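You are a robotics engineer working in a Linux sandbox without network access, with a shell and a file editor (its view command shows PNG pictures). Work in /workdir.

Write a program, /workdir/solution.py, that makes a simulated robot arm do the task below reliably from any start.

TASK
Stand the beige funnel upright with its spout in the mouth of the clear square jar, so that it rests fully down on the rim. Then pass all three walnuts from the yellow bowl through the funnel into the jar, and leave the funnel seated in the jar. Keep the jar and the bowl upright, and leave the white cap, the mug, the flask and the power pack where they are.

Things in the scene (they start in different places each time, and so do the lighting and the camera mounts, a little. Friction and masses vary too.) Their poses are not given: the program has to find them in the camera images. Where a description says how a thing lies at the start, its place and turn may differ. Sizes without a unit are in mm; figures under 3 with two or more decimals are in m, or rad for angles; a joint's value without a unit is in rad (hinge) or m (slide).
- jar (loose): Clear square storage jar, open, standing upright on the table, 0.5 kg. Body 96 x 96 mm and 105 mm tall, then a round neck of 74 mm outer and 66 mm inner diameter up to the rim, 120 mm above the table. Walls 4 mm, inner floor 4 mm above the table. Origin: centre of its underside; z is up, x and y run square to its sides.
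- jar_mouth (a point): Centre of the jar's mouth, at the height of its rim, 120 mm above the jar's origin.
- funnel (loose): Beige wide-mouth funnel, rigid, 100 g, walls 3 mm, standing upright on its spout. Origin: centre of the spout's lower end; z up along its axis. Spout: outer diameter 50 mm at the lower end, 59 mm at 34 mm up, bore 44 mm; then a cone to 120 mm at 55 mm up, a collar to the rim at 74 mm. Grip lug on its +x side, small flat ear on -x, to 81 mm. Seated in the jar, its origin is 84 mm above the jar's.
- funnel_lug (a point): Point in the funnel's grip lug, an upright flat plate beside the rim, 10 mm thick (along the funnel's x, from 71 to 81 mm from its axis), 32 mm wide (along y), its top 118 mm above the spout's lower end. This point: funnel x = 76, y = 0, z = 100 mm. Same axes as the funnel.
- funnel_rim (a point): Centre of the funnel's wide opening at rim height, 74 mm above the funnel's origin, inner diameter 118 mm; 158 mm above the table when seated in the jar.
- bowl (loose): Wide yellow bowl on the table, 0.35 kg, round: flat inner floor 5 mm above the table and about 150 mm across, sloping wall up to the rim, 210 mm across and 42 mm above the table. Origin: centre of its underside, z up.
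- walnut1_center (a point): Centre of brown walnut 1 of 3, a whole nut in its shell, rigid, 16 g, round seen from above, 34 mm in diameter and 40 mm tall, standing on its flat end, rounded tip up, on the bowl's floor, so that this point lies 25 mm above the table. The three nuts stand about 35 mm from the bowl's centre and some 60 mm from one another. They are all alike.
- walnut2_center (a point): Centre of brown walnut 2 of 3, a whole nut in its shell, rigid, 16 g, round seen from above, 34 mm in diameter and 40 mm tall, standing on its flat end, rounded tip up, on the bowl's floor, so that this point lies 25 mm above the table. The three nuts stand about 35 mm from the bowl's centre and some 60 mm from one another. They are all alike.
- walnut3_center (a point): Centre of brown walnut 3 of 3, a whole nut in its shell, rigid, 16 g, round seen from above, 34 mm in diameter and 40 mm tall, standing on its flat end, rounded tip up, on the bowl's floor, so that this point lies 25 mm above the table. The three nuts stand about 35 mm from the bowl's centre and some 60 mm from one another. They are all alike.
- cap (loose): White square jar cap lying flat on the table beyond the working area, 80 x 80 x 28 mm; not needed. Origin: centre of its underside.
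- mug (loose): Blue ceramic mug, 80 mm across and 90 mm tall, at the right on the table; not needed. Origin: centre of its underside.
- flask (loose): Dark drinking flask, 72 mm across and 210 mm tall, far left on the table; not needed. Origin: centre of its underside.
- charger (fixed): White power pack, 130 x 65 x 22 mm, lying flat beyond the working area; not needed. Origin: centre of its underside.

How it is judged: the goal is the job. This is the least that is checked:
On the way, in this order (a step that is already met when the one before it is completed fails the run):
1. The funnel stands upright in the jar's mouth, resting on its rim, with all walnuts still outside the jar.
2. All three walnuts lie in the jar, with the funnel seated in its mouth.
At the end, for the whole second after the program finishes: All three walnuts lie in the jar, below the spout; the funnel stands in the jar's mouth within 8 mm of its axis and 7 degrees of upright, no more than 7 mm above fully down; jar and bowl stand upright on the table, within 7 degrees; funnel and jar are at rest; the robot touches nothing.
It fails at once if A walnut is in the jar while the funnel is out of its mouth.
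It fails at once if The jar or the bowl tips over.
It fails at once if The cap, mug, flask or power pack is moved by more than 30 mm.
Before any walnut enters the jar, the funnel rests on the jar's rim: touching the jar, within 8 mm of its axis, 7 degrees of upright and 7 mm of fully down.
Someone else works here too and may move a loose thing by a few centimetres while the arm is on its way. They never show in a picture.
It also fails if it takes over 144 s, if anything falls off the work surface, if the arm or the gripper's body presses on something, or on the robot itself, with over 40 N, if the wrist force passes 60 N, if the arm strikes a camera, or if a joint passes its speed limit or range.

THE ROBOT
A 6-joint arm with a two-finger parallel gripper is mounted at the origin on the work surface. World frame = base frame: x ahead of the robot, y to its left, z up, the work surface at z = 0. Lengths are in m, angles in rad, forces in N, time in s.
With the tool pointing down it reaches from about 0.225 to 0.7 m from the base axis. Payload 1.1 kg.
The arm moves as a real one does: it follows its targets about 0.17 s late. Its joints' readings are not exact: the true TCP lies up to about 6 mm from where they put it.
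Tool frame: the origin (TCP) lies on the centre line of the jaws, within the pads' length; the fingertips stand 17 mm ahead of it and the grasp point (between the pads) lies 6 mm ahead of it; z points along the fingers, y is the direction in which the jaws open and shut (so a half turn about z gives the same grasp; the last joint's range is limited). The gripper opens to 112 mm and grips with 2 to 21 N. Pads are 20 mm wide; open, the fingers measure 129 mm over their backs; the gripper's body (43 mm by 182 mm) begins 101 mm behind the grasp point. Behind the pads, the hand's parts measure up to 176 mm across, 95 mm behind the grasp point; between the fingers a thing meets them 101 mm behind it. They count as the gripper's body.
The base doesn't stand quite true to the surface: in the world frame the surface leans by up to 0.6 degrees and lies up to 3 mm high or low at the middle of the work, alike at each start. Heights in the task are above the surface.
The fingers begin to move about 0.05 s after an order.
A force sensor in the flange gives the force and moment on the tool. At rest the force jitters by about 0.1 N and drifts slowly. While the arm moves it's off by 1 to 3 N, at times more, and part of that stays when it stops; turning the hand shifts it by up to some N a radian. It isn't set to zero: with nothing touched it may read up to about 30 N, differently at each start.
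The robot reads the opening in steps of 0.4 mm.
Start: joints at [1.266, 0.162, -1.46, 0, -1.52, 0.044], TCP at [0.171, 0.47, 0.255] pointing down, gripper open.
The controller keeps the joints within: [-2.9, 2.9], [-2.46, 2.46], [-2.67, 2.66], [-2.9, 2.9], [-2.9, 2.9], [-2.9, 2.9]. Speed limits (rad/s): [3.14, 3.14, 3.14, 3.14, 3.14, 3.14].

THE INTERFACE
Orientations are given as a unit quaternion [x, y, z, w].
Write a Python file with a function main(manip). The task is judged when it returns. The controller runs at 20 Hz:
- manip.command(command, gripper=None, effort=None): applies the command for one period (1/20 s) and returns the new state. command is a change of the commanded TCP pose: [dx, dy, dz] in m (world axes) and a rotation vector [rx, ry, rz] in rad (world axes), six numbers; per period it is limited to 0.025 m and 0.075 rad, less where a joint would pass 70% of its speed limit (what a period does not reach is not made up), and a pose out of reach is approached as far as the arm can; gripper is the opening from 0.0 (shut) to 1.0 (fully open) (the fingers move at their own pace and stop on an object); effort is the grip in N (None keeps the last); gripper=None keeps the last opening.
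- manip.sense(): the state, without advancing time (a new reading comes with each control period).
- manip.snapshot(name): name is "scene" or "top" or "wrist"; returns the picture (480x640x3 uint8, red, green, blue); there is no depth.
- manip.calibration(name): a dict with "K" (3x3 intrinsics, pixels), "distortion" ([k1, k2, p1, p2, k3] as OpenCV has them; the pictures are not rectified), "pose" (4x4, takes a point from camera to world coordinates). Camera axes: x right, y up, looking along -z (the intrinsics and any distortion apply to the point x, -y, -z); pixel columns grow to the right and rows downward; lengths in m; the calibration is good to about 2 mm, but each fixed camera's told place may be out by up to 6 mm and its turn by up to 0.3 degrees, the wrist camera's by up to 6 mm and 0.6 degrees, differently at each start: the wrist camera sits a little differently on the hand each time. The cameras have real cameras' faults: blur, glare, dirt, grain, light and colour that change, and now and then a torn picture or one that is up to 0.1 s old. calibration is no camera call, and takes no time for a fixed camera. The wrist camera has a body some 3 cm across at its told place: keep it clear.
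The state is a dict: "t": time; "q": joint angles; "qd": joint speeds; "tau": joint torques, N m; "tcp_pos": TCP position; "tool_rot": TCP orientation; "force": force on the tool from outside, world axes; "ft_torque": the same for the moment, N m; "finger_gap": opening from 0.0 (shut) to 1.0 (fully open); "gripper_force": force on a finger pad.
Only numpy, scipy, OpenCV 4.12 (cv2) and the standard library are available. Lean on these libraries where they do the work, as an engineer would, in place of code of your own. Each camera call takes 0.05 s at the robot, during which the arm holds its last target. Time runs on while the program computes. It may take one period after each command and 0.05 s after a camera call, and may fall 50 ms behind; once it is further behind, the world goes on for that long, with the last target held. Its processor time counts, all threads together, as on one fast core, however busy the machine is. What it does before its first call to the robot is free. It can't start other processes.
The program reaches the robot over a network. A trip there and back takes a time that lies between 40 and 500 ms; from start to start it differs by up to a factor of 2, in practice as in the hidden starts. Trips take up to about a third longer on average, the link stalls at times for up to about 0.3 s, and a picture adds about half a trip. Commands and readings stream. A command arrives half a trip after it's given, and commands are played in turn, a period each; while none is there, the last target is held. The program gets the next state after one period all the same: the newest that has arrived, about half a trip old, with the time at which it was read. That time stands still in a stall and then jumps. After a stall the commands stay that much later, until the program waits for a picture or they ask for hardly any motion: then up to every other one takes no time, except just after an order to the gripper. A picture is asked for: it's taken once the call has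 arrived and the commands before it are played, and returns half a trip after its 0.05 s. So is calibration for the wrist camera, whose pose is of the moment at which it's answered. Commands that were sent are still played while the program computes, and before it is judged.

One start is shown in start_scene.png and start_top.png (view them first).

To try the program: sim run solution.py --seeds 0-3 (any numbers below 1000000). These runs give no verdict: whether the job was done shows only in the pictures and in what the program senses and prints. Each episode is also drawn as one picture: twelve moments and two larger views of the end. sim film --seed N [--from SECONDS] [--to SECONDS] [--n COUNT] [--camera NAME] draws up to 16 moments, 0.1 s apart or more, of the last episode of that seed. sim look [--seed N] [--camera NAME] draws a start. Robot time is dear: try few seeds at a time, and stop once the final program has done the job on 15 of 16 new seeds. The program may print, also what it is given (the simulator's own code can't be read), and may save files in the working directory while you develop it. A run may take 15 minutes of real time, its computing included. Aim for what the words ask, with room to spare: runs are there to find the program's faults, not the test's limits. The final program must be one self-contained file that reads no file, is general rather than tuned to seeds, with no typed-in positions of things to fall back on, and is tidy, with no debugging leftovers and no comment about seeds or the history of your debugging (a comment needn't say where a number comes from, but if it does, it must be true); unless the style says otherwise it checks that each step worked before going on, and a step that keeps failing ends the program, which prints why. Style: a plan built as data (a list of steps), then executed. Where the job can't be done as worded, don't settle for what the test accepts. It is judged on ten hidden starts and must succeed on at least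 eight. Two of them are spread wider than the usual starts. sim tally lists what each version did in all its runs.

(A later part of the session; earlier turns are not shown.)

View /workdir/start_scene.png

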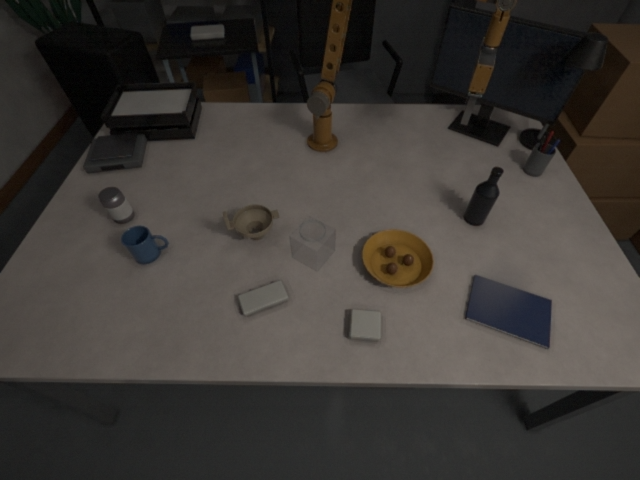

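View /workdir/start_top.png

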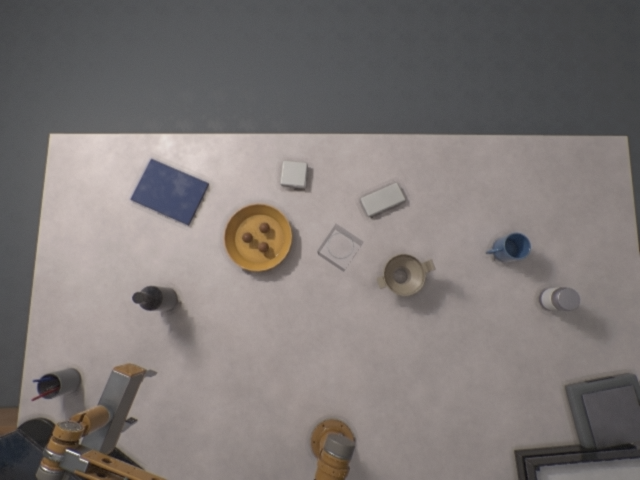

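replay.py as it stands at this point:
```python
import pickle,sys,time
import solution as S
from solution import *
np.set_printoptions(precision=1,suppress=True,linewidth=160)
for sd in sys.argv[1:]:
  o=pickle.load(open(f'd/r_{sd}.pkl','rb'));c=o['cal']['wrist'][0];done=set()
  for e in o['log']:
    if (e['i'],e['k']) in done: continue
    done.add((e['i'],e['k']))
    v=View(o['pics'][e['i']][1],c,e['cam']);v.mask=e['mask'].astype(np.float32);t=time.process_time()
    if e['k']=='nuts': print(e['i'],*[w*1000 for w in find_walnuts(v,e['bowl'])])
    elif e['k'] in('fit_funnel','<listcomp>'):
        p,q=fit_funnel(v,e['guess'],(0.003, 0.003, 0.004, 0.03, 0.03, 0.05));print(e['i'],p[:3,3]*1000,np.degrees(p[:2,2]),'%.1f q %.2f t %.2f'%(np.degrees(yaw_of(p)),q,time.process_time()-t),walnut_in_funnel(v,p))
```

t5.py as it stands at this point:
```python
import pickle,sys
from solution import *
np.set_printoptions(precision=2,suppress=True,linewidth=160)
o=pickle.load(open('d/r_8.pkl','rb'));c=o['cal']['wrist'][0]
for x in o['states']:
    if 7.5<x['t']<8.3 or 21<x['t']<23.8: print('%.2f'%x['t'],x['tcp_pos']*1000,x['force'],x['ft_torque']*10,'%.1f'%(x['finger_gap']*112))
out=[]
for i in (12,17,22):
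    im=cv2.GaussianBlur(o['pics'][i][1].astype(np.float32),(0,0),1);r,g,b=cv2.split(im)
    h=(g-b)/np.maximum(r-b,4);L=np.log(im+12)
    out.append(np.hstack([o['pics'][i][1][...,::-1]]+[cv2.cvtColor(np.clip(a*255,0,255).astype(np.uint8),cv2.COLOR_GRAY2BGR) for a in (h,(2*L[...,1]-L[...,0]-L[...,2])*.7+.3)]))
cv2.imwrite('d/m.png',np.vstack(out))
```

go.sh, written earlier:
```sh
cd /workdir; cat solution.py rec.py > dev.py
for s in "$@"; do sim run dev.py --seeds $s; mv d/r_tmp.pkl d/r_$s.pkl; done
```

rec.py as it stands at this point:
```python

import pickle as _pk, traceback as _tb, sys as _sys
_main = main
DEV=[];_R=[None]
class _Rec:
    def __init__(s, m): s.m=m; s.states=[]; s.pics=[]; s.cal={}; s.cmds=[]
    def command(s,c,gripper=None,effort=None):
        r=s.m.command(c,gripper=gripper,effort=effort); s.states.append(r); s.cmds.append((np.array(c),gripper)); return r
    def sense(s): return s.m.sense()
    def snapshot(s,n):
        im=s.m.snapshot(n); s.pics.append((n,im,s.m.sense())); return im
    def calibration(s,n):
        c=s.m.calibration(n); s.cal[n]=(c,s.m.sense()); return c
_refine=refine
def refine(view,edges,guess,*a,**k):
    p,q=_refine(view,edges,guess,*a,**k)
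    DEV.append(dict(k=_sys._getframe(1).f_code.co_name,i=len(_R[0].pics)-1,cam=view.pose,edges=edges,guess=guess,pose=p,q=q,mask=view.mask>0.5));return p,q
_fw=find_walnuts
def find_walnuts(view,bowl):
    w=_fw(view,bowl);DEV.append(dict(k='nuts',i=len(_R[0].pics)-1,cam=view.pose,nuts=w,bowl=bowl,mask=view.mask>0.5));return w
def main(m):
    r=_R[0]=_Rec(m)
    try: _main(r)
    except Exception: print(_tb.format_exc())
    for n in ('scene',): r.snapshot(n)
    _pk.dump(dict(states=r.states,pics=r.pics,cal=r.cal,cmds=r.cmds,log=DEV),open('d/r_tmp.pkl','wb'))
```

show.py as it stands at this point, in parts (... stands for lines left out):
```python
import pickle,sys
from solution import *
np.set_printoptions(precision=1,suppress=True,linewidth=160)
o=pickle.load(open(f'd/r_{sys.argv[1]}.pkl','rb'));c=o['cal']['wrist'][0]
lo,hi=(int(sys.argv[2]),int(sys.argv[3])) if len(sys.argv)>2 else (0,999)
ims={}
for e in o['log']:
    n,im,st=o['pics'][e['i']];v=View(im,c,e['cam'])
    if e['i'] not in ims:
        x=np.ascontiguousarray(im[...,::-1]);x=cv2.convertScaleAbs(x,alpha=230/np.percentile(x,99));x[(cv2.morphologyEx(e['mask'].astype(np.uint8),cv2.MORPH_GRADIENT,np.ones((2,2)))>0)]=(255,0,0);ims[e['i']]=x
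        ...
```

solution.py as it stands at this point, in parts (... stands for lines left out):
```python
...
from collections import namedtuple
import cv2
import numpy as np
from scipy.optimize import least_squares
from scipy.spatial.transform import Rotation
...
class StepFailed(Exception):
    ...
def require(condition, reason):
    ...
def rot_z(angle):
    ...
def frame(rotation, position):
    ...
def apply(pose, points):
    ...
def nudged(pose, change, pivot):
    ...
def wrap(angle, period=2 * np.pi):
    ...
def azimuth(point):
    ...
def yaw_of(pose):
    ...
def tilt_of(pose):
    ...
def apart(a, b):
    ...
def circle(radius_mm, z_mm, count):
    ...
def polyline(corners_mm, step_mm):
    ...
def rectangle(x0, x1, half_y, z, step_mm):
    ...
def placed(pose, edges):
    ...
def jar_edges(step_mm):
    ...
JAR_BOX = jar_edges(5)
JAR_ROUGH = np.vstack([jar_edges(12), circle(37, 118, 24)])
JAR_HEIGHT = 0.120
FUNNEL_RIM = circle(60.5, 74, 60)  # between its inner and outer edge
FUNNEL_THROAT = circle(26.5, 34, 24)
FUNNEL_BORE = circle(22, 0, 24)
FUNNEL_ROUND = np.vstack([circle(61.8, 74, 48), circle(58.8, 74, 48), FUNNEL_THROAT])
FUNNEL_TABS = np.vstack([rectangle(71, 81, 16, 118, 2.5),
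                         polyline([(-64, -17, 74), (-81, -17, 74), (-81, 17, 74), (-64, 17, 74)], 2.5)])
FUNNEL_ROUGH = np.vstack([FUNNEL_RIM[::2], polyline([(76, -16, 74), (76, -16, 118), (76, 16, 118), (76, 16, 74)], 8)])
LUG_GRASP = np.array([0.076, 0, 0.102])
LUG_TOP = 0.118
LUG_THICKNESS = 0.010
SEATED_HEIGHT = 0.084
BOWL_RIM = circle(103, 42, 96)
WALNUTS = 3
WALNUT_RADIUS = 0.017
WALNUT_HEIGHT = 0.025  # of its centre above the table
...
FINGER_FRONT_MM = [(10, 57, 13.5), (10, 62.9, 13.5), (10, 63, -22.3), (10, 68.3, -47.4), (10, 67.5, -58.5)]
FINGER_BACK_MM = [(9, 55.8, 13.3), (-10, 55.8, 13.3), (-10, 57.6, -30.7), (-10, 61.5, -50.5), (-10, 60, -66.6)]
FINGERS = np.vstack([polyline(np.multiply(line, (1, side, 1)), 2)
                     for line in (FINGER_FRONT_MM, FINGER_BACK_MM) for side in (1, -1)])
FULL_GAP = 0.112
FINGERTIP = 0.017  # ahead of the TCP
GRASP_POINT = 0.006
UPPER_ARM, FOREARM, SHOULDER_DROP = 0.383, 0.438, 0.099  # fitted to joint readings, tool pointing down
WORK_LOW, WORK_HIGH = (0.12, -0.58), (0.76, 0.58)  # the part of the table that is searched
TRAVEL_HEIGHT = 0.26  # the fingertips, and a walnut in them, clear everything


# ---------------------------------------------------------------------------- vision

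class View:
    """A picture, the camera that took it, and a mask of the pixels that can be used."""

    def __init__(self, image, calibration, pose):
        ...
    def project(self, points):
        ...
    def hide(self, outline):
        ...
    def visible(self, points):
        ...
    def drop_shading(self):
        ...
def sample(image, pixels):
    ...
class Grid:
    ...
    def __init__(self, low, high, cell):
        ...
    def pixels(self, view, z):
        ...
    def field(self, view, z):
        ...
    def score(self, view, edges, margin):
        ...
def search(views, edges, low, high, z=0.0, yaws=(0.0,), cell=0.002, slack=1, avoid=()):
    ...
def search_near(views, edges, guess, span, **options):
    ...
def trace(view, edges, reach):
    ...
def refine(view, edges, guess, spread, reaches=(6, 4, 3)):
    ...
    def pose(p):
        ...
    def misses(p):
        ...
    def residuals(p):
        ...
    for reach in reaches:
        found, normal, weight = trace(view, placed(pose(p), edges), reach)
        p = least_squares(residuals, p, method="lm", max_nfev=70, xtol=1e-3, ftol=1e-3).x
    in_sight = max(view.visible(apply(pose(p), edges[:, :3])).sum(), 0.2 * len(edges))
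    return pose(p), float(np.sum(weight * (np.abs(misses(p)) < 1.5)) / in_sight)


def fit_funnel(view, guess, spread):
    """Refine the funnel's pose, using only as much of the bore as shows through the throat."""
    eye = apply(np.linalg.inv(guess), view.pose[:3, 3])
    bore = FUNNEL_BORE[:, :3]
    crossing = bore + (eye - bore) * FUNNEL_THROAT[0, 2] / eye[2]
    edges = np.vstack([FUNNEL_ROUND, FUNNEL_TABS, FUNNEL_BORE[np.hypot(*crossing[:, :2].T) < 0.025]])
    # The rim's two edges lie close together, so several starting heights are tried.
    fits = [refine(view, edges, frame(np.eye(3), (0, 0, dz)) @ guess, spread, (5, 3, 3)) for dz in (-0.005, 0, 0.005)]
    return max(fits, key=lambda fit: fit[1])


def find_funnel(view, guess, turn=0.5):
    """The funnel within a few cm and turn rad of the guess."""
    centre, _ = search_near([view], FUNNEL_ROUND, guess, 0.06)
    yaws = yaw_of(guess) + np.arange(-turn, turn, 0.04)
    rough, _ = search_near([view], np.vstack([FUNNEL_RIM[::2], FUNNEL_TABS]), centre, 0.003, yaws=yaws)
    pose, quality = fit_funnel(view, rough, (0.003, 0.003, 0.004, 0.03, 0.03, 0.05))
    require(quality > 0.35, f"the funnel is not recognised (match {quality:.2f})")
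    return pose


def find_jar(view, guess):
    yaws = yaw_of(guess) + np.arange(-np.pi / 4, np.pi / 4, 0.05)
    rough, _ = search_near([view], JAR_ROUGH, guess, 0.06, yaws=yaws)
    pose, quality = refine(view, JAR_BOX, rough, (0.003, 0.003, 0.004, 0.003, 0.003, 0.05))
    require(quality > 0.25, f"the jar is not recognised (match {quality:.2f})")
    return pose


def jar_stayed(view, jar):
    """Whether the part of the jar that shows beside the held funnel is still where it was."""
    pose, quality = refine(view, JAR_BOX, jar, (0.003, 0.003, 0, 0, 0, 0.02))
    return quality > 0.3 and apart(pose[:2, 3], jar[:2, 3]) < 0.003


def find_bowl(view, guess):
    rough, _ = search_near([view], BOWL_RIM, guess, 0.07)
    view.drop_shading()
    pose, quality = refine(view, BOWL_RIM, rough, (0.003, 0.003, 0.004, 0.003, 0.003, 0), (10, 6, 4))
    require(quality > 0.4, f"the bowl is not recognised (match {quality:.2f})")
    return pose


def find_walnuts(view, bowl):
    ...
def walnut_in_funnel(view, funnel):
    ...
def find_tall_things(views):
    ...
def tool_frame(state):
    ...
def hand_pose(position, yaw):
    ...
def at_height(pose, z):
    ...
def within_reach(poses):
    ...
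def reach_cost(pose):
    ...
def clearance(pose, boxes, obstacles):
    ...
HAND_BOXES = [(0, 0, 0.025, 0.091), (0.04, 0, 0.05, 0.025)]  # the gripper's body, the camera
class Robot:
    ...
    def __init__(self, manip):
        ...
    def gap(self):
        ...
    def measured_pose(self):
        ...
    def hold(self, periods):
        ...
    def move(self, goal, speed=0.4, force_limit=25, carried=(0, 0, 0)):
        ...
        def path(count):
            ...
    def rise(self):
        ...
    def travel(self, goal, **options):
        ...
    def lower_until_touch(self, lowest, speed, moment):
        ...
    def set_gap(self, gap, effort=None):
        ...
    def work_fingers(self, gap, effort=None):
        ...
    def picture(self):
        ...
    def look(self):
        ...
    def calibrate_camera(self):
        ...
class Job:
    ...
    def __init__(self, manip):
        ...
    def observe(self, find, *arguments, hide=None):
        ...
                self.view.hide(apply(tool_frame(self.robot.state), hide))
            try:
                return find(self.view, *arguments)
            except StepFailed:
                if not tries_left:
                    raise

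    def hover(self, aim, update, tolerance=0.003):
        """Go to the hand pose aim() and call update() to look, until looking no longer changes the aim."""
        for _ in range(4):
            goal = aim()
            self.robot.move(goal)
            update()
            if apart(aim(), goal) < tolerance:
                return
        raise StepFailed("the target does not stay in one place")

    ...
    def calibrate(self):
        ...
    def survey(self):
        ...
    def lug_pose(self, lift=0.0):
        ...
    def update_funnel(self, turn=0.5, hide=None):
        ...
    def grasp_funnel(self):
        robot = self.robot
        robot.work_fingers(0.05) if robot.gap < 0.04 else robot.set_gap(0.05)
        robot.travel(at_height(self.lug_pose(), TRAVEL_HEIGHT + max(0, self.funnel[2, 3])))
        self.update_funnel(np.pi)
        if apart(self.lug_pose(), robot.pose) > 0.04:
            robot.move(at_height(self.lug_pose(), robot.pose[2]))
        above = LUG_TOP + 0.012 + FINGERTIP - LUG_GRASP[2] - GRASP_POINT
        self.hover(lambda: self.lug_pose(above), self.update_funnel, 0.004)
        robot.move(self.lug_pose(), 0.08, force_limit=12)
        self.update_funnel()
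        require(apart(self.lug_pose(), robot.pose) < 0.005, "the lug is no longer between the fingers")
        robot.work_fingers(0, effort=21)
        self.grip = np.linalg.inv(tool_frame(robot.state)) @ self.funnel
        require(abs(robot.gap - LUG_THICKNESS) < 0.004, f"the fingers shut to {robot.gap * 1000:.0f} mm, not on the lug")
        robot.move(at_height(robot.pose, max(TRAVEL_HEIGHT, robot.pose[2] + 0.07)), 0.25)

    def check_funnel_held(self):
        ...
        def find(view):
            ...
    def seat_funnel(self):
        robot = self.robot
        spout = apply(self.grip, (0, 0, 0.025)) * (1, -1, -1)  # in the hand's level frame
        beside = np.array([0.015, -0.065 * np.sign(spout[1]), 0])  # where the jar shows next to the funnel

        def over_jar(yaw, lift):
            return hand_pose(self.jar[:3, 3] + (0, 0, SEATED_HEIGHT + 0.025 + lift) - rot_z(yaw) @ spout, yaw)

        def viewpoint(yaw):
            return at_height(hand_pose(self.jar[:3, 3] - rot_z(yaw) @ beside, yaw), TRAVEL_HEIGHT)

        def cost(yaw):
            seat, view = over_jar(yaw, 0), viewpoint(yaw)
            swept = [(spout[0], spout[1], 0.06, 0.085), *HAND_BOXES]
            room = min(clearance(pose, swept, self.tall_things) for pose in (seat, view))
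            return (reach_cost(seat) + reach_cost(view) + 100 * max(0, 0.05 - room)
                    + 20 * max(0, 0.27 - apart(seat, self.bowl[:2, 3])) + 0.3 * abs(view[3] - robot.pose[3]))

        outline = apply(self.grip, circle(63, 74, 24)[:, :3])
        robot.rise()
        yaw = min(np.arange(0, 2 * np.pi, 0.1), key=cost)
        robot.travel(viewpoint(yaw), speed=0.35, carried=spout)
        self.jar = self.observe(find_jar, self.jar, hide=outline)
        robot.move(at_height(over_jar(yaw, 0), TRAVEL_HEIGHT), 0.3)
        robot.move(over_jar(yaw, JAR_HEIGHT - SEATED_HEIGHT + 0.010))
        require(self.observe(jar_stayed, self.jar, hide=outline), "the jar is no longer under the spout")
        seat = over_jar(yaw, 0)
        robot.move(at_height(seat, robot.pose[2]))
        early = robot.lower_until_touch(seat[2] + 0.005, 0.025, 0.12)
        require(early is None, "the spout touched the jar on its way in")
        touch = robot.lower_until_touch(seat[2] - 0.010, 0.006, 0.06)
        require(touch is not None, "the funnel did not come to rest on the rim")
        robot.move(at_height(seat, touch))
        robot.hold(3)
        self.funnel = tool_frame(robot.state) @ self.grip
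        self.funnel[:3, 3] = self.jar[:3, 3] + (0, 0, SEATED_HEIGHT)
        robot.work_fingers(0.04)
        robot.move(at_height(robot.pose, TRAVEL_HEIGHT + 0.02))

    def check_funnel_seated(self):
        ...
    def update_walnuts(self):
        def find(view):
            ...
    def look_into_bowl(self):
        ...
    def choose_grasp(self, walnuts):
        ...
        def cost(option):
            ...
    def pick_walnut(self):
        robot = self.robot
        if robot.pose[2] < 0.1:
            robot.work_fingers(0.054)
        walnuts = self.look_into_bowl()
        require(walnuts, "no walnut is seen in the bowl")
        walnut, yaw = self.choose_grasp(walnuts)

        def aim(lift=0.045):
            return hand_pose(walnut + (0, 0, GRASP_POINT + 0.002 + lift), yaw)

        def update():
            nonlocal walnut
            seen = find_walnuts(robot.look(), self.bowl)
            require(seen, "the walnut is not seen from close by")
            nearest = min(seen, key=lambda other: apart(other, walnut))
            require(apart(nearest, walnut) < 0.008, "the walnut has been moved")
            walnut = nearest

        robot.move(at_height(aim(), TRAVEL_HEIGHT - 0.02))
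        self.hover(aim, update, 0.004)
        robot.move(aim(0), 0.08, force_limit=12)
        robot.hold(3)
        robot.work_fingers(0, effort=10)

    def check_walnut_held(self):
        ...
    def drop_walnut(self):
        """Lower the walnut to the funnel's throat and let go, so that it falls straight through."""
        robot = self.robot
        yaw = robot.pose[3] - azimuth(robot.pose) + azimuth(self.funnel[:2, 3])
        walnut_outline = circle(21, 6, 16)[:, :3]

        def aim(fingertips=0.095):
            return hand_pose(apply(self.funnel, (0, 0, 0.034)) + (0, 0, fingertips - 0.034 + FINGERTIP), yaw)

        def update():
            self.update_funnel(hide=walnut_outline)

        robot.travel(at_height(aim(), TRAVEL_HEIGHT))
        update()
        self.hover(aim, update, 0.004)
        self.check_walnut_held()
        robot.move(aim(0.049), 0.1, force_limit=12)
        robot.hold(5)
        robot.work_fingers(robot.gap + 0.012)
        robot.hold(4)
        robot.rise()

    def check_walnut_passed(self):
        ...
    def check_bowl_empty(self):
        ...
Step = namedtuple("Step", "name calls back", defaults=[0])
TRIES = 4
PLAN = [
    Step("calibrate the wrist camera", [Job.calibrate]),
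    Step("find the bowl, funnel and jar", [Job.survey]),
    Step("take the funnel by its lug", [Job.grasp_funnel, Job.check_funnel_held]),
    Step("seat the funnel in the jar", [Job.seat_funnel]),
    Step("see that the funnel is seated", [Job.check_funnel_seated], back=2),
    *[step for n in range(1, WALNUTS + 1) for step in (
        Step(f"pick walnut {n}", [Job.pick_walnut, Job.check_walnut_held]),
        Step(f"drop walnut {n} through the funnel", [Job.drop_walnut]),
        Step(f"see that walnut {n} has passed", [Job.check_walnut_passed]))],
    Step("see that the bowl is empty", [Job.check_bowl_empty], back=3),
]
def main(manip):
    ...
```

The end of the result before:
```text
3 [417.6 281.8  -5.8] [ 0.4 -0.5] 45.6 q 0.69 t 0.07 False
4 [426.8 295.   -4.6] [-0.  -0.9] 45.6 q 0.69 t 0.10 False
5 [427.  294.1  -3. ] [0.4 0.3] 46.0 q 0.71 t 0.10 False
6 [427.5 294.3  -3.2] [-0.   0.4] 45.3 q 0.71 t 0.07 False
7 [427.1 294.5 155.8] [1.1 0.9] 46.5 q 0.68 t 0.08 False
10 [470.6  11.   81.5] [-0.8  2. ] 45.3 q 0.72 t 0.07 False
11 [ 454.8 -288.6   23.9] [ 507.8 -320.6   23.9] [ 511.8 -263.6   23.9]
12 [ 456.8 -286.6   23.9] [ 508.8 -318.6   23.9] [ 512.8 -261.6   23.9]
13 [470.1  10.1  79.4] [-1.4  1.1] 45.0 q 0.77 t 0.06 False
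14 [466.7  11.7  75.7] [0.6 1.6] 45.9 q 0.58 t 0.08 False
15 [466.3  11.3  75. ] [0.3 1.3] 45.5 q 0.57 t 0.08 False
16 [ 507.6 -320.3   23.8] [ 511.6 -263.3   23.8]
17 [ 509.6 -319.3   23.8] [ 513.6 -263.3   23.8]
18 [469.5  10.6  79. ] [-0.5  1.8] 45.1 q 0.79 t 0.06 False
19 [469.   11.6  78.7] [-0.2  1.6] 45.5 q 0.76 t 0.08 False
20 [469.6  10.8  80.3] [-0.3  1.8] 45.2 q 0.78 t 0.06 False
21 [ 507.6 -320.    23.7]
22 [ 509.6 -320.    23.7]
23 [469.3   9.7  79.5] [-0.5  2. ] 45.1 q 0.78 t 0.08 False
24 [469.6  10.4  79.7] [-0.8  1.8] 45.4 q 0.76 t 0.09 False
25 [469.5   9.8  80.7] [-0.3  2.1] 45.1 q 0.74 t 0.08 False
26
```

```bash
cd /workdir; python3 - <<'E'
s=open('solution.py').read()
a=s.index("    # The rim's two edges");b=s.index("def find_funnel")
s=s[:a]+'''    best = refine(view, edges, guess, spread, (6, 4, 3))
    # The rim's two edges are easily mistaken for each other, so fits from nearby starts are compared.
    ray = view.pose[:3, 3] - apply(guess, (0, 0, 0.074))
    for shift in (0.025 * ray, -0.025 * ray, (0.002, 0, 0), (-0.002, 0, 0), (0, 0.002, 0), (0, -0.002, 0)):
        other = refine(view, edges, frame(np.eye(3), shift) @ best[0], spread, (3, 3))
        best = max(best, other, key=lambda fit: fit[1])
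    return best


'''+s[b:]
open('solution.py','w').write(s)
s=open('rec.py').read()
s=s.replace("    DEV.append(dict(k=_sys","    if _sys._getframe(1).f_code.co_name!='fit_funnel': DEV.append(dict(k=_sys")
s=s.replace("_fw=find_walnuts","""_ff=fit_funnel
def fit_funnel(view,guess,sp):
    p,q=_ff(view,guess,sp)
    DEV.append(dict(k='fit_funnel',i=len(_R[0].pics)-1,cam=view.pose,edges=np.vstack([FUNNEL_ROUND,FUNNEL_TABS,FUNNEL_BORE]),guess=guess,pose=p,q=q,mask=view.mask>0.5));return p,q
_fw=find_walnuts""")
open('rec.py','w').write(s)
E
OMP_NUM_THREADS=1 python3 replay.py 8 | grep q; bash go.sh 12 11 18; for s in 12 11 18; do python3 show.py $s; cp d/m.png d/m_$s.png; done
```

```text
3 [416.7 281.5  -6.4] [ 0.8 -0.4] 45.8 q 0.70 t 0.13 False
4 [426.7 295.2  -4.8] [ 0.1 -1. ] 45.6 q 0.73 t 0.15 False
5 [426.7 294.6  -3.2] [0.6 0. ] 46.0 q 0.71 t 0.18 False
6 [427.5 294.4  -3.2] [-0.   0.4] 45.3 q 0.71 t 0.16 False
7 [426.5 294.5 154.8] [-0.1 -0.2] 45.7 q 0.75 t 0.15 False
10 [470.6  11.2  81.1] [-0.8  1.9] 45.3 q 0.74 t 0.14 False
13 [469.9   9.3  79.8] [-0.8  2.2] 45.2 q 0.79 t 0.16 False
14 [469.9   9.9  79.8] [-1.1  2. ] 45.3 q 0.68 t 0.15 False
15 [469.6   9.3  81.7] [-0.5  2.3] 45.1 q 0.77 t 0.13 False
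18 [469.6  10.6  78.7] [-0.5  1.9] 45.2 q 0.80 t 0.17 False
19 [469.1  11.6  78.7] [-0.2  1.6] 45.5 q 0.76 t 0.16 False
20 [469.6  10.8  80.3] [-0.3  1.9] 45.3 q 0.78 t 0.17 False
23 [469.4   9.7  79.6] [-0.5  2. ] 45.1 q 0.78 t 0.15 False
24 [469.6  10.4  79.6] [-0.8  1.9] 45.4 q 0.76 t 0.16 False
25 [469.6   9.7  80.7] [-0.3  2.1] 45.1 q 0.75 t 0.14 False
seed 12: ran (9.68 s, 0.49 s of it while the program computed)
  peaks (forces smoothed over 0.04 s; joint_speed as a share of its limit): {'wrist_N': 0.64, 'joint_speed': 0.22}
  printed:
      1.2 s  done: calibrate the wrist camera
      2.7 s  done: find the bowl, funnel and jar
    Traceback (most recent call last):
      File "/workdir/dev.py", line 841, in main
        try: _main(r)
             ~~~~~^^^
      File "/workdir/dev.py", line 803, in main
        call(job)
        ~~~~^^^^^
      File "/workdir/dev.py", line 615, in grasp_funnel
        self.update_funnel(np.pi)
        ~~~~~~~~~~~~~~~~~~^^^^^^^
      File "/workdir/dev.py", line 609, in update_funnel
        self.funnel = self.observe(find_funnel, self.funnel, turn, hide=hide)
                      ~~~~~~~~~~~~^^^^^^^^^^^^^^^^^^^^^^^^^^^^^^^^^^^^^^^^^^^
      File "/workdir/dev.py", line 561, in observe
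        return find(self.view, *arguments)
      File "/workdir/dev.py", line 303, in find_funnel
        pose, quality = fit_funnel(view, rough, (0.003, 0.003, 0.004, 0.03, 0.03, 0.05))
                        ~~~~~~~~~~^^^^^^^^^^^^^^^^^^^^^^^^^^^^^^^^^^^^^^^^^^^^^^^^^^^^^^
      File "/workdir/dev.py", line 834, in fit_funnel
        p,q=_ff(view,guess,sp)
            ~~~^^^^^^^^^^^^^^^
      File "/workdir/dev.py", line 293, in fit_funnel
        other = refine(view, edges, frame(np.eye(3), shift) @ best[0], spread, (3, 3))
                                                              ~~~~^^^
    TypeError: 'NoneType' object is not subscriptable
seed 12 drawn, picture: /workdir/pics/film_16_12.png
1 run
seed 11: ran (7.58 s, 0.56 s of it while the program computed)
  peaks (forces smoothed over 0.04 s; joint_speed as a share of its limit): {'wrist_N': 2.69, 'joint_speed': 0.24}
  printed:
      1.2 s  done: calibrate the wrist camera
      2.8 s  done: find the bowl, funnel and jar
    Traceback (most recent call last):
      File "/workdir/dev.py", line 841, in main
        try: _main(r)
             ~~~~~^^^
      File "/workdir/dev.py", line 803, in main
        call(job)
        ~~~~^^^^^
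      File "/workdir/dev.py", line 615, in grasp_funnel
        self.update_funnel(np.pi)
        ~~~~~~~~~~~~~~~~~~^^^^^^^
      File "/workdir/dev.py", line 609, in update_funnel
        self.funnel = self.observe(find_funnel, self.funnel, turn, hide=hide)
                      ~~~~~~~~~~~~^^^^^^^^^^^^^^^^^^^^^^^^^^^^^^^^^^^^^^^^^^^
      File "/workdir/dev.py", line 561, in observe
        return find(self.view, *arguments)
      File "/workdir/dev.py", line 303, in find_funnel
        pose, quality = fit_funnel(view, rough, (0.003, 0.003, 0.004, 0.03, 0.03, 0.05))
                        ~~~~~~~~~~^^^^^^^^^^^^^^^^^^^^^^^^^^^^^^^^^^^^^^^^^^^^^^^^^^^^^^
      File "/workdir/dev.py", line 834, in fit_funnel
        p,q=_ff(view,guess,sp)
            ~~~^^^^^^^^^^^^^^^
      File "/workdir/dev.py", line 293, in fit_funnel
        other = refine(view, edges, frame(np.eye(3), shift) @ best[0], spread, (3, 3))
                                                              ~~~~^^^
    TypeError: 'NoneType' object is not subscriptable
seed 11 drawn, picture: /workdir/pics/film_17_11.png
1 run
seed 18: ran (9.39 s, 0.55 s of it while the program computed)
  peaks (forces smoothed over 0.04 s; joint_speed as a share of its limit): {'wrist_N': 2.17, 'joint_speed': 0.21}
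  printed:
      1.6 s  done: calibrate the wrist camera
      3.8 s  done: find the bowl, funnel and jar
    Traceback (most recent call last):
      File "/workdir/dev.py", line 841, in main
        try: _main(r)
             ~~~~~^^^
      File "/workdir/dev.py", line 803, in main
        call(job)
        ~~~~^^^^^
      File "/workdir/dev.py", line 615, in grasp_funnel
        self.update_funnel(np.pi)
        ~~~~~~~~~~~~~~~~~~^^^^^^^
      File "/workdir/dev.py", line 609, in update_funnel
        self.funnel = self.observe(find_funnel, self.funnel, turn, hide=hide)
                      ~~~~~~~~~~~~^^^^^^^^^^^^^^^^^^^^^^^^^^^^^^^^^^^^^^^^^^^
      File "/workdir/dev.py", line 561, in observe
        return find(self.view, *arguments)
      File "/workdir/dev.py", line 303, in find_funnel
        pose, quality = fit_funnel(view, rough, (0.003, 0.003, 0.004, 0.03, 0.03, 0.05))
                        ~~~~~~~~~~^^^^^^^^^^^^^^^^^^^^^^^^^^^^^^^^^^^^^^^^^^^^^^^^^^^^^^
      File "/workdir/dev.py", line 834, in fit_funnel
        p,q=_ff(view,guess,sp)
            ~~~^^^^^^^^^^^^^^^
      File "/workdir/dev.py", line 293, in fit_funnel
        other = refine(view, edges, frame(np.eye(3), shift) @ best[0], spread, (3, 3))
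                                                              ~~~~^^^
    TypeError: 'NoneType' object is not subscriptable
seed 18 drawn, picture: /workdir/pics/film_18_18.png
1 run
0 1.2 calibrate_camera [ 2.9 -0.3 -2.3] yaw 0.2 tilt [-0.1 -0.3] q 0.90 tcp [170.8 468.5 252.5] gap 112.1
0 1.2 calibrate_camera [-3.4  2.   3.7] yaw 0.1 tilt [-0.   0.4] q 0.92 tcp [170.8 468.5 252.5] gap 112.1
0 1.6 calibrate_camera [-2.4  1.1 -2.3] yaw 0.2 tilt [-0.   0.1] q 0.93 tcp [170.8 468.5 252.5] gap 112.1
```

```bash
cd /workdir; python3 - <<'E'
s=open('rec.py').read()
s=s.replace("mask=view.mask>0.5));return p,q","mask=view.mask>0.5))\n    return p,q")
open('rec.py','w').write(s)
E
wc -l solution.py; bash go.sh 12; python3 show.py 12
```

View /workdir/d/m.png

```text
814 solution.py
seed 12: ran (75.43 s, 2.1 s of it while the program computed)
  peaks (forces smoothed over 0.04 s; joint_speed as a share of its limit): {'wrist_N': 2.84, 'joint_speed': 0.39}
  printed:
      1.2 s  done: calibrate the wrist camera
      2.7 s  done: find the bowl, funnel and jar
     17.1 s  done: take the funnel by its lug
     29.4 s  done: seat the funnel in the jar
     30.5 s  done: see that the funnel is seated
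     36.1 s  done: pick walnut 1
     42.9 s  done: drop walnut 1 through the funnel
     44.0 s  done: see that walnut 1 has passed
     49.8 s  done: pick walnut 2
     56.8 s  done: drop walnut 2 through the funnel
     57.8 s  done: see that walnut 2 has passed
     63.7 s  done: pick walnut 3
     70.4 s  done: drop walnut 3 through the funnel
     71.5 s  done: see that walnut 3 has passed
     73.3 s  done: see that the bowl is empty
    The funnel is seated and all walnuts have passed through it.
seed 12 drawn, picture: /workdir/pics/film_19_12.png
1 run
0 1.2 calibrate_camera [ 2.9 -0.3 -2.3] yaw 0.2 tilt [-0.1 -0.3] q 0.90 tcp [170.8 468.5 252.5] gap 112.1
3 7.5 fit_funnel [ 561.6 -249.3   -7.9] yaw -92.3 tilt [1.  0.3] q 0.79 tcp [ 568.4 -314.5  263. ] gap 50.0
4 9.3 fit_funnel [ 563.3 -246.2   -6.5] yaw -85.0 tilt [ 1.3 -0.3] q 0.76 tcp [ 560.3 -325.9  140. ] gap 50.0
5 10.8 fit_funnel [ 562.4 -249.8   -4.9] yaw -92.1 tilt [0.8 0. ] q 0.76 tcp [ 572.1 -321.6  139.2] gap 50.0
6 12.3 fit_funnel [ 564.  -246.4   -4.9] yaw -91.6 tilt [ 0.8 -0. ] q 0.78 tcp [ 561.4 -326.   142.3] gap 50.0
7 14.2 fit_funnel [ 563.1 -249.3   -4.9] yaw -91.5 tilt [0.5 0.1] q 0.75 tcp [ 563.1 -323.   103.1] gap 50.0
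8 17.1 fit_funnel [ 562.9 -246.8  152.6] yaw -91.6 tilt [ 0.6 -0.1] q 0.76 tcp [ 562.9 -322.9  260.2] gap 9.8
9 21.0 find_jar [609.2 248.4  -2.6] yaw 45.6 tilt [0.  0.3] q 0.84 tcp [567.8 300.3 259.7] gap 9.8
10 23.1 jar_stayed [609.1 248.7  -2.6] yaw 45.5 tilt [0.  0.3] q 0.86 tcp [647.3 183.1 235. ] gap 9.8
11 30.5 fit_funnel [606.4 248.6  77.9] yaw -62.7 tilt [ 1.4 -0.4] q 0.89 tcp [646.7 183.  279.9] gap 40.1
12 32.2 find_bowl [558.4  31.8  -0.5] yaw 0.0 tilt [-0.1  0. ] q 0.96 tcp [564.8  36.7 260. ] gap 53.9
12 32.2 nuts [585.4  49.8  24.5] [529.4  44.8  24.5] [564.4  -3.2  24.5]
13 34.3 nuts [585.4  49.8  24.5] [530.4  44.8  24.5] [564.4  -2.2  24.5]
14 38.9 fit_funnel [607.5 249.7  79.1] yaw -62.6 tilt [ 1.1 -0.4] q 0.88 tcp [607.2 247.4 259.6] gap 33.4
15 40.5 fit_funnel [606.9 249.9  78.8] yaw -62.6 tilt [ 1.2 -0.4] q 0.79 tcp [608.  249.7 190.8] gap 33.4
16 43.9 fit_funnel [607.5 250.1  79.4] yaw -62.6 tilt [ 1.2 -0.7] q 0.87 tcp [607.3 249.6 259.5] gap 45.6
17 45.9 find_bowl [558.9  31.3  -0.5] yaw 0.0 tilt [-0.   0.1] q 0.97 tcp [558.8  31.9 260.4] gap 53.9
17 45.9 nuts [585.9  49.3  24.5] [564.9  -3.7  24.5]
18 48.0 nuts [564.9  -2.7  24.5] [585.9  49.3  24.5]
19 52.7 fit_funnel [607.7 248.5  80.2] yaw -62.3 tilt [ 1.4 -0.1] q 0.83 tcp [607.9 249.6 259.1] gap 33.4
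20 54.3 fit_funnel [607.3 249.1  80.4] yaw -62.3 tilt [1.3 0. ] q 0.79 tcp [608.7 248.5 192.3] gap 33.4
21 57.8 fit_funnel [609.  249.9  80.5] yaw -61.9 tilt [ 0.4 -0.9] q 0.82 tcp [607.4 249.  259.9] gap 45.6
22 59.8 find_bowl [559.   31.4  -0.4] yaw 0.0 tilt [-0.  0.] q 0.96 tcp [559.5  31.2 259.9] gap 53.9
22 59.8 nuts [586.   49.4  24.6]
23 61.9 nuts [586.   50.4  24.6]
24 66.3 fit_funnel [607.3 249.1  79.4] yaw -62.7 tilt [ 1.2 -0.6] q 0.84 tcp [609.2 248.  259.4] gap 33.4
25 68.0 fit_funnel [606.3 249.   80.1] yaw -62.2 tilt [1.7 0. ] q 0.78 tcp [607.8 249.  191.6] gap 33.4
26 71.3 fit_funnel [608.4 249.7  79.7] yaw -62.8 tilt [ 1.2 -0.8] q 0.82 tcp [606.8 248.9 259.7] gap 45.6
27 73.3 find_bowl [558.8  31.3  -0.5] yaw 0.0 tilt [-0.  0.] q 0.96 tcp [559.6  31.6 259.9] gap 53.9
27 73.3 nuts
```

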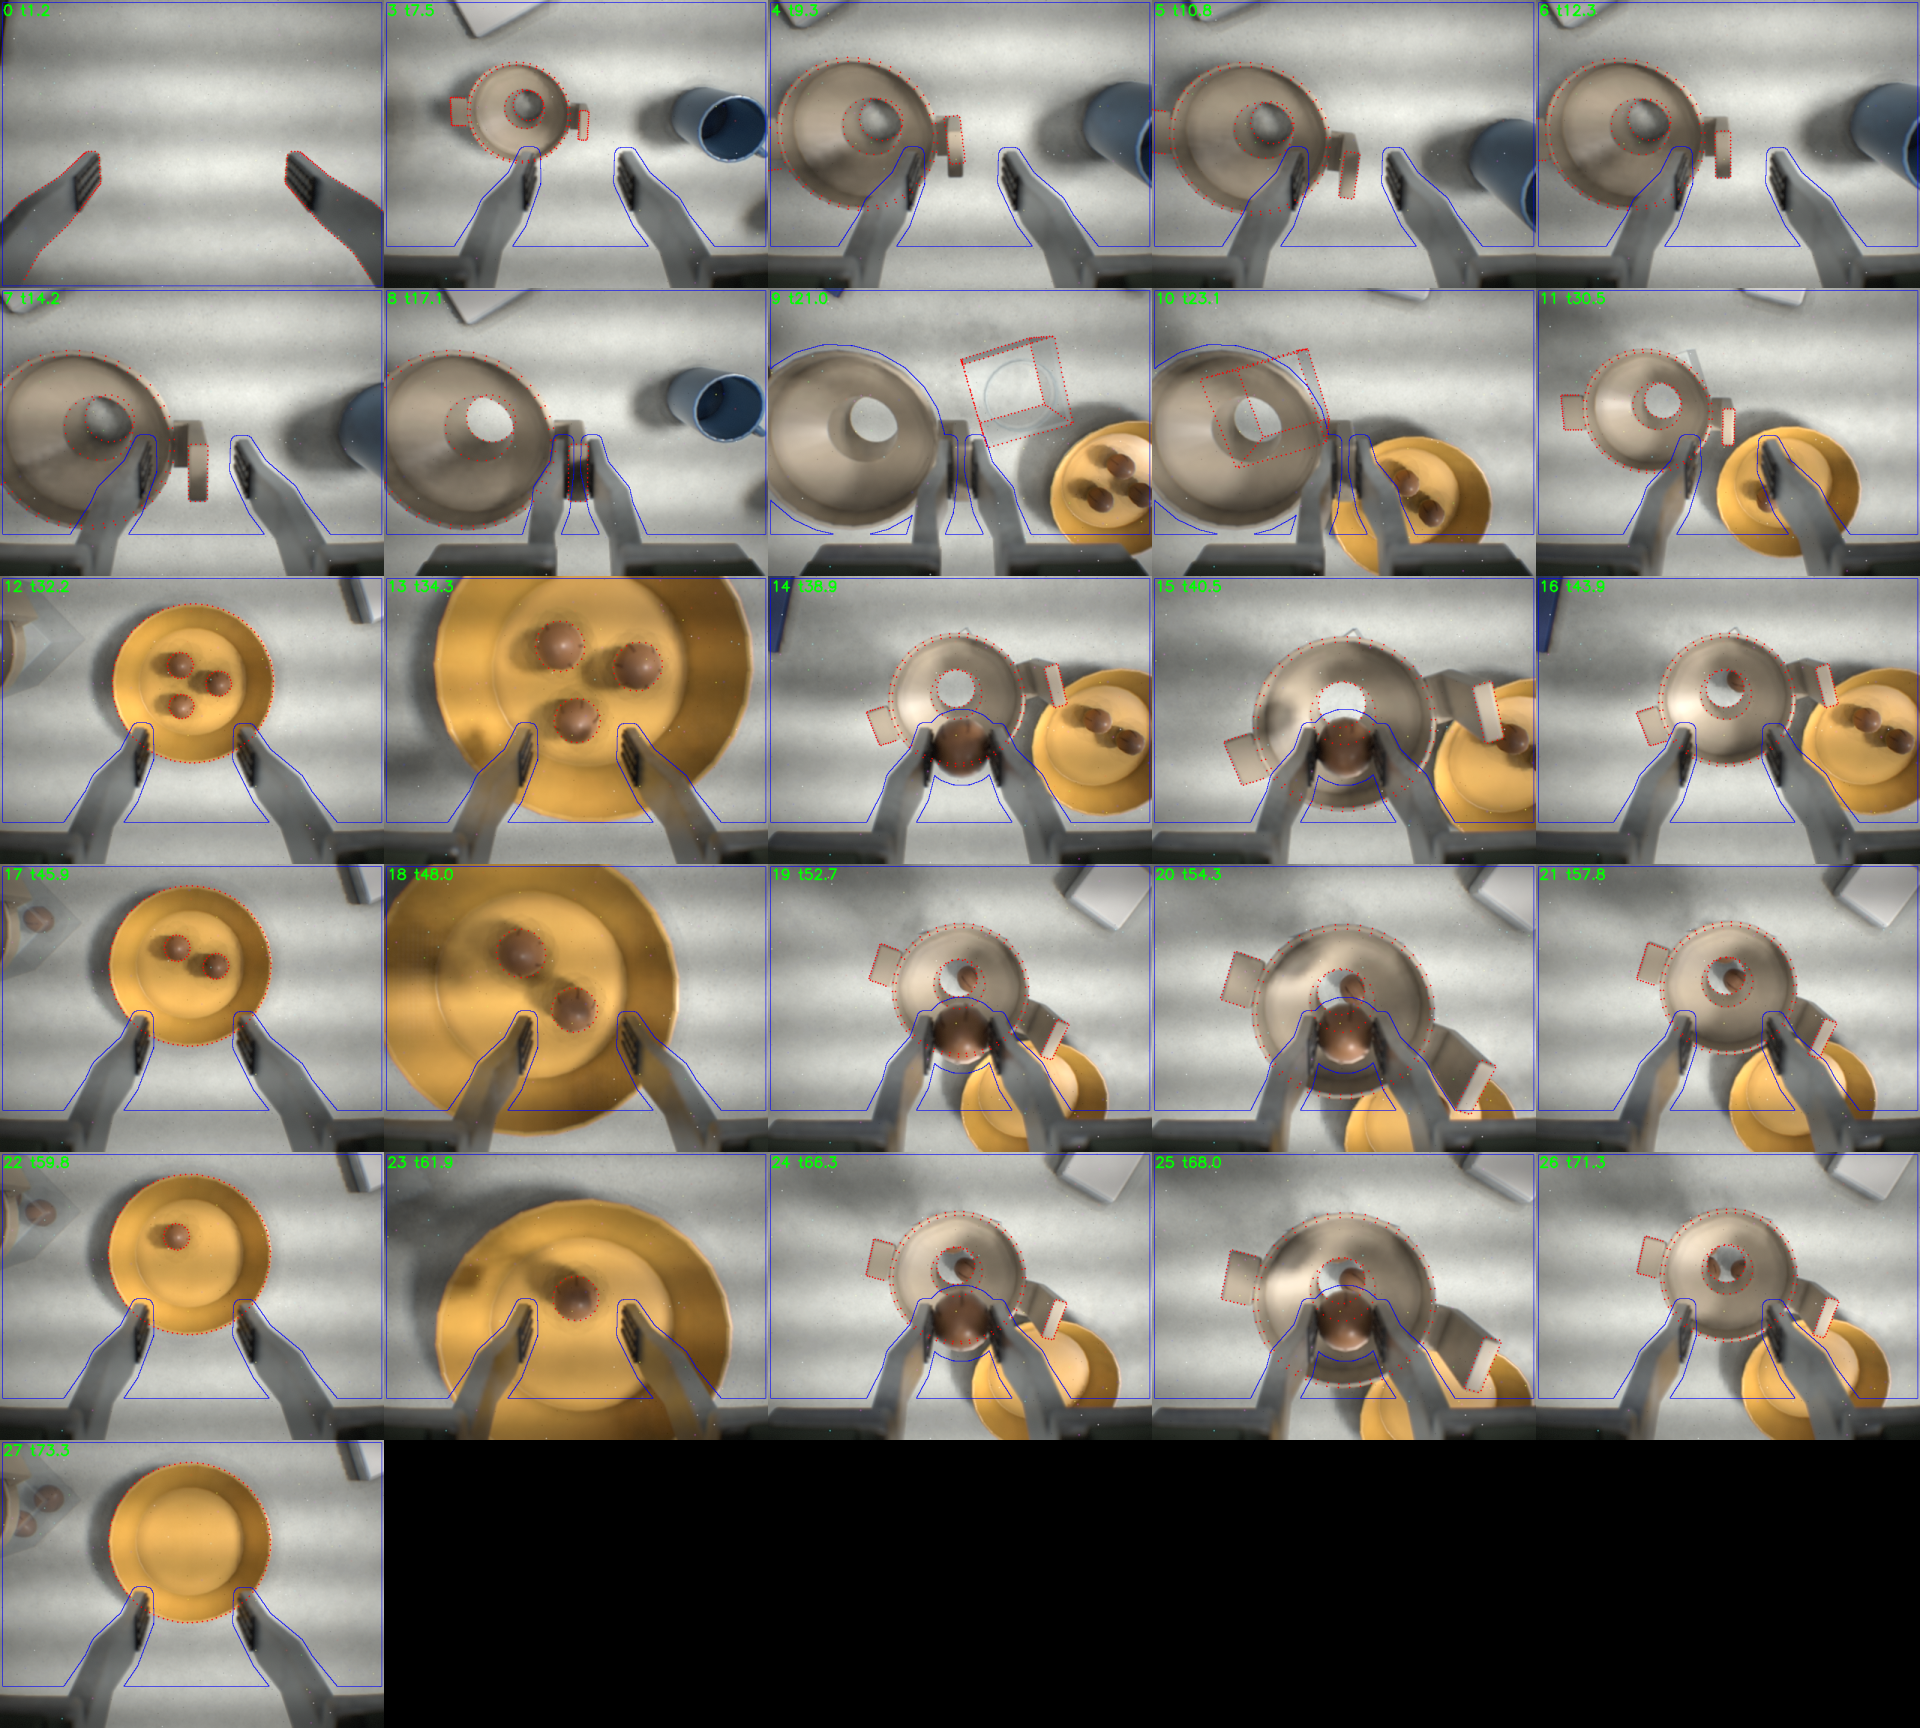

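```bash
cd /workdir; cat > t5.py <<'E'
import pickle,sys
from solution import *
np.set_printoptions(precision=2,suppress=True,linewidth=160)
o=pickle.load(open(f'd/r_{sys.argv[1]}.pkl','rb'));c=o['cal']['wrist'][0]
for x in o['states'][::2]:
    if float(sys.argv[2])<x['t']<float(sys.argv[3]): print('%.2f'%x['t'],x['tcp_pos']*1000,x['force'],x['ft_torque']*10,'%.1f'%(x['finger_gap']*112))
E
python3 t5.py 12 23.3 28.6
python3 - <<'E'
s=open('solution.py').read()
def rep(a,b):
    global s
    assert s.count(a)==1,a
    s=s.replace(a,b)
a=s.index("def fit_funnel");b=s.index("def find_funnel")
s=s[:a]+'''def fit_funnel(view, guess, spread):
    """Refine the funnel's pose, using the edges that face the camera."""
    eye = apply(np.linalg.inv(guess), view.pose[:3, 3])
    bore = FUNNEL_BORE[:, :3]
    crossing = bore + (eye - bore) * FUNNEL_THROAT[0, 2] / eye[2]
    y = 16 * np.sign(eye[1])
    lug_flank = polyline([(64, y, 70), (81, y, 70), (81, y, 118)], 2.5)
    edges = np.vstack([FUNNEL_ROUND, FUNNEL_TABS, lug_flank, FUNNEL_BORE[np.hypot(*crossing[:, :2].T) < 0.025]])
    best = refine(view, edges, guess, spread, (6, 4, 3))
    # Neighbouring edges are easily mistaken for each other, so fits from nearby starts are compared.
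    rim = apply(guess, (0, 0, 0.074))
    changes = [np.r_[0.025 * (view.pose[:3, 3] - rim), 0, 0, 0], *np.diag([0.002, 0.002, 0, 0, 0, 0.1])[[5, 0, 1]]]
    for change in changes:
        starts = [nudged(best[0], sign * change, rim) for sign in (1, -1)]
        best = max([best] + [refine(view, edges, start, spread, (4, 3)) for start in starts], key=lambda fit: fit[1])
    return best


'''+s[b:]
a=s.index("def jar_stayed");b=s.index("def find_bowl")
s=s[:a]+'''def confirm_jar(view, jar):
    """The jar's pose from the part of it that shows beside the held funnel, if it is still about there."""
    pose, quality = refine(view, JAR_BOX, jar, (0.003, 0.003, 0, 0, 0, 0.01), (9, 6, 4, 3))
    require(quality > 0.35 and apart(pose[:2, 3], jar[:2, 3]) < 0.006, "the jar is no longer under the spout")
    return pose


'''+s[b:]
rep('''        require(self.observe(jar_stayed, self.jar, hide=outline), "the jar is no longer under the spout")
''','''        self.jar = self.observe(confirm_jar, self.jar, hide=outline)
''')
rep("def hover(self, aim, update, tolerance=0.003):","def hover(self, aim, update):")
rep("apart(aim(), goal) < tolerance","apart(aim(), goal) < AIM_TOLERANCE")
s=s.replace("update, 0.004)","update)").replace("self.update_funnel, 0.004)","self.update_funnel)")
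rep("robot.pose) < 0.005, \"the lug","robot.pose) < AIM_TOLERANCE, \"the lug")
rep("clear everything\n","clear everything\nAIM_TOLERANCE = 0.007  # a target that seems to shift by less has not been moved: the joints have play\n")
rep("apart(nearest, walnut) < 0.008","apart(nearest, walnut) < 0.012")
open('solution.py','w').write(s)
E
OMP_NUM_THREADS=1 python3 replay.py 12 8 | grep q
```

```text
23.33 [647.27 183.07 235.04] [ 0.95  6.43 -1.69] [-3.83  0.1  -0.98] 9.8
23.43 [647.26 183.07 235.04] [ 1.27  6.7  -1.91] [-3.95  0.28 -0.77] 9.8
23.53 [647.26 183.07 235.03] [ 1.3   6.44 -1.86] [-3.93  0.34 -1.06] 9.8
23.65 [647.24 183.06 235.02] [ 1.69  6.87 -2.45] [-4.12  0.3  -0.87] 9.8
23.75 [647.17 183.04 235.01] [ 1.57  6.96 -2.31] [-4.1   0.46 -1.23] 9.8
23.85 [647.06 183.01 234.99] [ 2.48  6.79 -2.95] [-4.42  0.73 -1.26] 9.8
23.95 [646.99 182.99 234.98] [ 2.12  7.14 -2.76] [-4.5   0.64 -1.24] 9.8
24.04 [646.97 182.97 234.98] [ 2.17  6.98 -2.57] [-4.36  0.56 -1.08] 9.8
24.13 [647.   182.97 234.68] [ 2.12  7.5  -2.55] [-4.48  1.01 -1.44] 9.8
24.26 [647.05 182.77 232.5 ] [ 1.82  7.09 -1.46] [-4.21  0.46 -1.14] 9.8
24.35 [647.06 182.57 230.64] [ 2.33  6.7  -1.4 ] [-3.95  0.69 -1.4 ] 9.8
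24.45 [647.14 182.43 228.7 ] [ 2.19  6.63 -1.78] [-3.74  0.55 -1.07] 9.8
24.56 [647.17 182.34 226.18] [ 1.89  7.43 -2.17] [-4.15  0.53 -1.22] 9.8
24.65 [647.18 182.3  223.92] [ 2.57  7.44 -1.37] [-4.23  0.57 -1.1 ] 9.8
24.73 [647.18 182.29 221.85] [ 2.88  7.3  -1.2 ] [-4.05  0.93 -1.58] 9.8
24.82 [647.19 182.29 219.58] [ 1.33  6.84 -1.96] [-3.92  0.4  -1.05] 9.8
24.95 [647.2  182.29 216.47] [ 2.18  8.08 -2.5 ] [-4.67  0.67 -1.29] 9.8
25.05 [647.2  182.29 213.98] [ 2.07  6.95 -2.  ] [-3.9   0.5  -1.16] 9.8
25.14 [647.2  182.29 211.69] [ 1.22  7.65 -2.34] [-4.47  0.3  -0.76] 9.8
25.24 [647.2  182.29 209.2 ] [ 1.06  6.96 -2.46] [-4.    0.08 -0.92] 9.8
25.34 [647.2  182.29 206.7 ] [ 1.58  6.78 -2.77] [-4.21  0.15 -0.89] 9.8
25.46 [647.2  182.29 203.78] [ 2.16  6.22 -1.93] [-3.87  0.68 -1.16] 9.8
25.54 [647.2 182.3 201.7] [ 0.95  7.86 -1.55] [-4.48  0.32 -1.05] 9.8
25.66 [647.2  182.3  198.83] [ 1.54  8.17 -1.3 ] [-4.25  0.39 -0.83] 9.8
25.74 [647.2  182.3  196.82] [ 1.51  7.39 -2.51] [-4.48  0.36 -0.93] 9.8
25.83 [647.12 182.27 195.13] [ 2.05  7.82 -2.16] [-4.55  0.67 -1.08] 9.8
25.96 [647.18 182.29 194.37] [ 1.58  7.97 -2.17] [-4.44  0.42 -1.07] 9.8
26.02 [647.2  182.3  194.25] [ 1.93  7.91 -2.08] [-4.31  0.6  -1.26] 9.8
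26.07 [647.22 182.29 194.21] [ 1.53  8.25 -1.83] [-4.52  0.52 -1.05] 9.8
26.20 [647.23 182.27 194.16] [ 2.27  7.5  -1.67] [-4.22  0.69 -1.2 ] 9.8
26.35 [647.22 182.26 194.13] [ 2.21  7.43 -1.69] [-4.16  0.57 -1.09] 9.8
26.44 [647.21 182.26 194.12] [ 2.05  7.6  -1.6 ] [-4.18  0.86 -1.15] 9.8
26.54 [647.23 182.26 194.04] [ 2.32  7.61 -1.71] [-4.11  0.72 -1.35] 9.8
26.62 [647.23 182.25 193.74] [ 2.1   7.13 -1.13] [-4.02  0.61 -1.09] 9.8
26.73 [647.21 182.25 193.19] [ 1.73  7.39 -1.41] [-4.18  0.57 -1.22] 9.8
26.86 [647.2  182.25 192.5 ] [ 0.99  7.14 -1.82] [-4.46  0.15 -0.87] 9.8
26.94 [647.2  182.26 192.03] [ 1.97  7.65 -1.68] [-4.34  0.5  -1.09] 9.8
27.02 [647.2  182.25 191.57] [ 1.88  8.14 -2.28] [-4.73  0.33 -1.12] 9.8
27.15 [647.21 182.26 190.86] [ 1.98  7.95 -2.33] [-4.82  0.54 -1.39] 9.8
27.26 [647.2  182.25 190.33] [ 2.45  7.63 -2.14] [-4.35  0.8  -1.39] 9.8
27.32 [647.21 182.26 190.05] [ 2.41  7.58 -2.56] [-4.48  0.7  -1.33] 9.8
27.40 [647.21 182.25 189.62] [ 2.41  7.5  -2.24] [-4.46  0.73 -1.43] 9.8
27.56 [647.21 182.25 188.76] [ 2.02  7.23 -2.3 ] [-4.45  0.66 -1.19] 9.8
27.65 [647.18 182.3  188.32] [ 1.28  7.12 -1.96] [-3.54  0.46 -0.98] 9.8
27.76 [646.77 182.78 187.84] [ 1.07  7.48 -1.63] [-4.02  0.56 -0.89] 9.8
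27.85 [646.38 183.78 187.28] [ 2.06  7.7  -1.64] [-4.53  0.91 -1.12] 9.8
27.95 [646.56 183.92 187.09] [ 1.53  7.27 -1.08] [-3.05  1.03 -0.97] 9.8
28.05 [646.48 183.74 186.96] [2.44 6.65 0.26] [-2.53  1.46 -1.23] 9.8
28.15 [646.51 183.64 186.79] [1.79 7.66 1.51] [-1.08  2.26 -1.1 ] 9.8
28.26 [646.56 183.57 186.72] [1.26 7.89 2.13] [-0.23  3.41 -0.95] 9.8
28.32 [646.55 183.52 186.7 ] [1.62 7.51 1.74] [ 0.43  3.24 -1.  ] 9.8
28.44 [646.12 183.22 186.7 ] [1.46 8.21 1.61] [ 0.58  2.25 -1.2 ] 9.8
28.56 [646.11 183.14 186.79] [1.86 9.02 0.79] [ 1.29  2.61 -1.37] 9.8
3 [ 561.6 -249.4   -7.8] [1.2 0.3] -92.1 q 0.82 t 0.16 False
4 [ 563.8 -246.4   -6.4] [ 0.8 -0. ] -91.5 q 0.73 t 0.19 False
5 [ 562.7 -249.9   -4.8] [0.6 0.1] -91.9 q 0.75 t 0.21 False
6 [ 564.1 -246.4   -5. ] [ 0.8 -0. ] -91.4 q 0.71 t 0.18 False
7 [ 562.2 -248.7   -6.9] [-1.1 -0.1] -89.3 q 0.64 t 0.18 False
8 [ 563.  -247.   152.6] [0.6 0.3] -91.1 q 0.77 t 0.18 False
11 [606.7 248.7  77.8] [ 0.8 -0.6] -61.8 q 0.84 t 0.15 False
14 [607.5 249.7  79. ] [ 1.  -0.4] -62.6 q 0.87 t 0.16 False
15 [606.9 249.9  78.7] [ 1.1 -0.5] -62.6 q 0.77 t 0.21 False
16 [607.6 250.2  79.4] [ 1.1 -0.7] -62.6 q 0.84 t 0.16 False
19 [607.9 248.7  80.2] [ 1.  -0.3] -62.5 q 0.83 t 0.18 False
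20 [607.8 249.4  80.5] [ 0.8 -0.2] -62.4 q 0.79 t 0.20 False
21 [609.1 249.9  81.3] [ 0.8 -0.4] -62.5 q 0.83 t 0.16 False
24 [607.5 249.2  79.2] [ 0.8 -0.9] -62.0 q 0.83 t 0.16 False
25 [606.8 249.3  80.1] [ 1.1 -0.4] -62.5 q 0.79 t 0.19 False
26 [608.8 250.   80. ] [ 0.6 -1.1] -61.9 q 0.84 t 0.16 False
3 [417.7 281.3  -4.7] [ 0.4 -0.6] 45.3 q 0.75 t 0.18 False
4 [427.2 295.5  -4.4] [-0.1 -1.3] 45.4 q 0.72 t 0.17 False
5 [427.4 295.   -3.3] [-0.7 -0.9] 50.9 q 0.61 t 0.20 False
6 [427.6 294.3  -3. ] [-0.2  0.5] 45.0 q 0.64 t 0.19 False
7 [427.  294.4 155.6] [-0.1  0.4] 45.3 q 0.72 t 0.15 False
10 [470.4  11.   81.1] [-1.   1.9] 45.2 q 0.74 t 0.18 False
13 [469.9   9.6  79.2] [-1.4  1.4] 45.0 q 0.74 t 0.20 False
14 [470.1  10.   79.8] [-1.2  2. ] 45.2 q 0.69 t 0.16 False
15 [469.7   9.3  81.8] [-0.5  2.3] 45.0 q 0.73 t 0.18 False
18 [469.8  10.6  78.9] [-0.6  1.8] 44.9 q 0.77 t 0.20 False
19 [469.2  11.2  78.9] [-0.5  1.9] 45.8 q 0.73 t 0.21 False
20 [469.2  11.1  79.1] [-0.7  1.3] 45.2 q 0.74 t 0.18 False
23 [469.6   9.7  79.7] [-0.6  2. ] 45.0 q 0.78 t 0.16 False
24 [469.4  10.5  79.5] [-0.6  1.7] 45.1 q 0.71 t 0.20 False
25 [469.8   9.8  81.1] [-0.4  2.1] 44.9 q 0.74 t 0.18 False
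```

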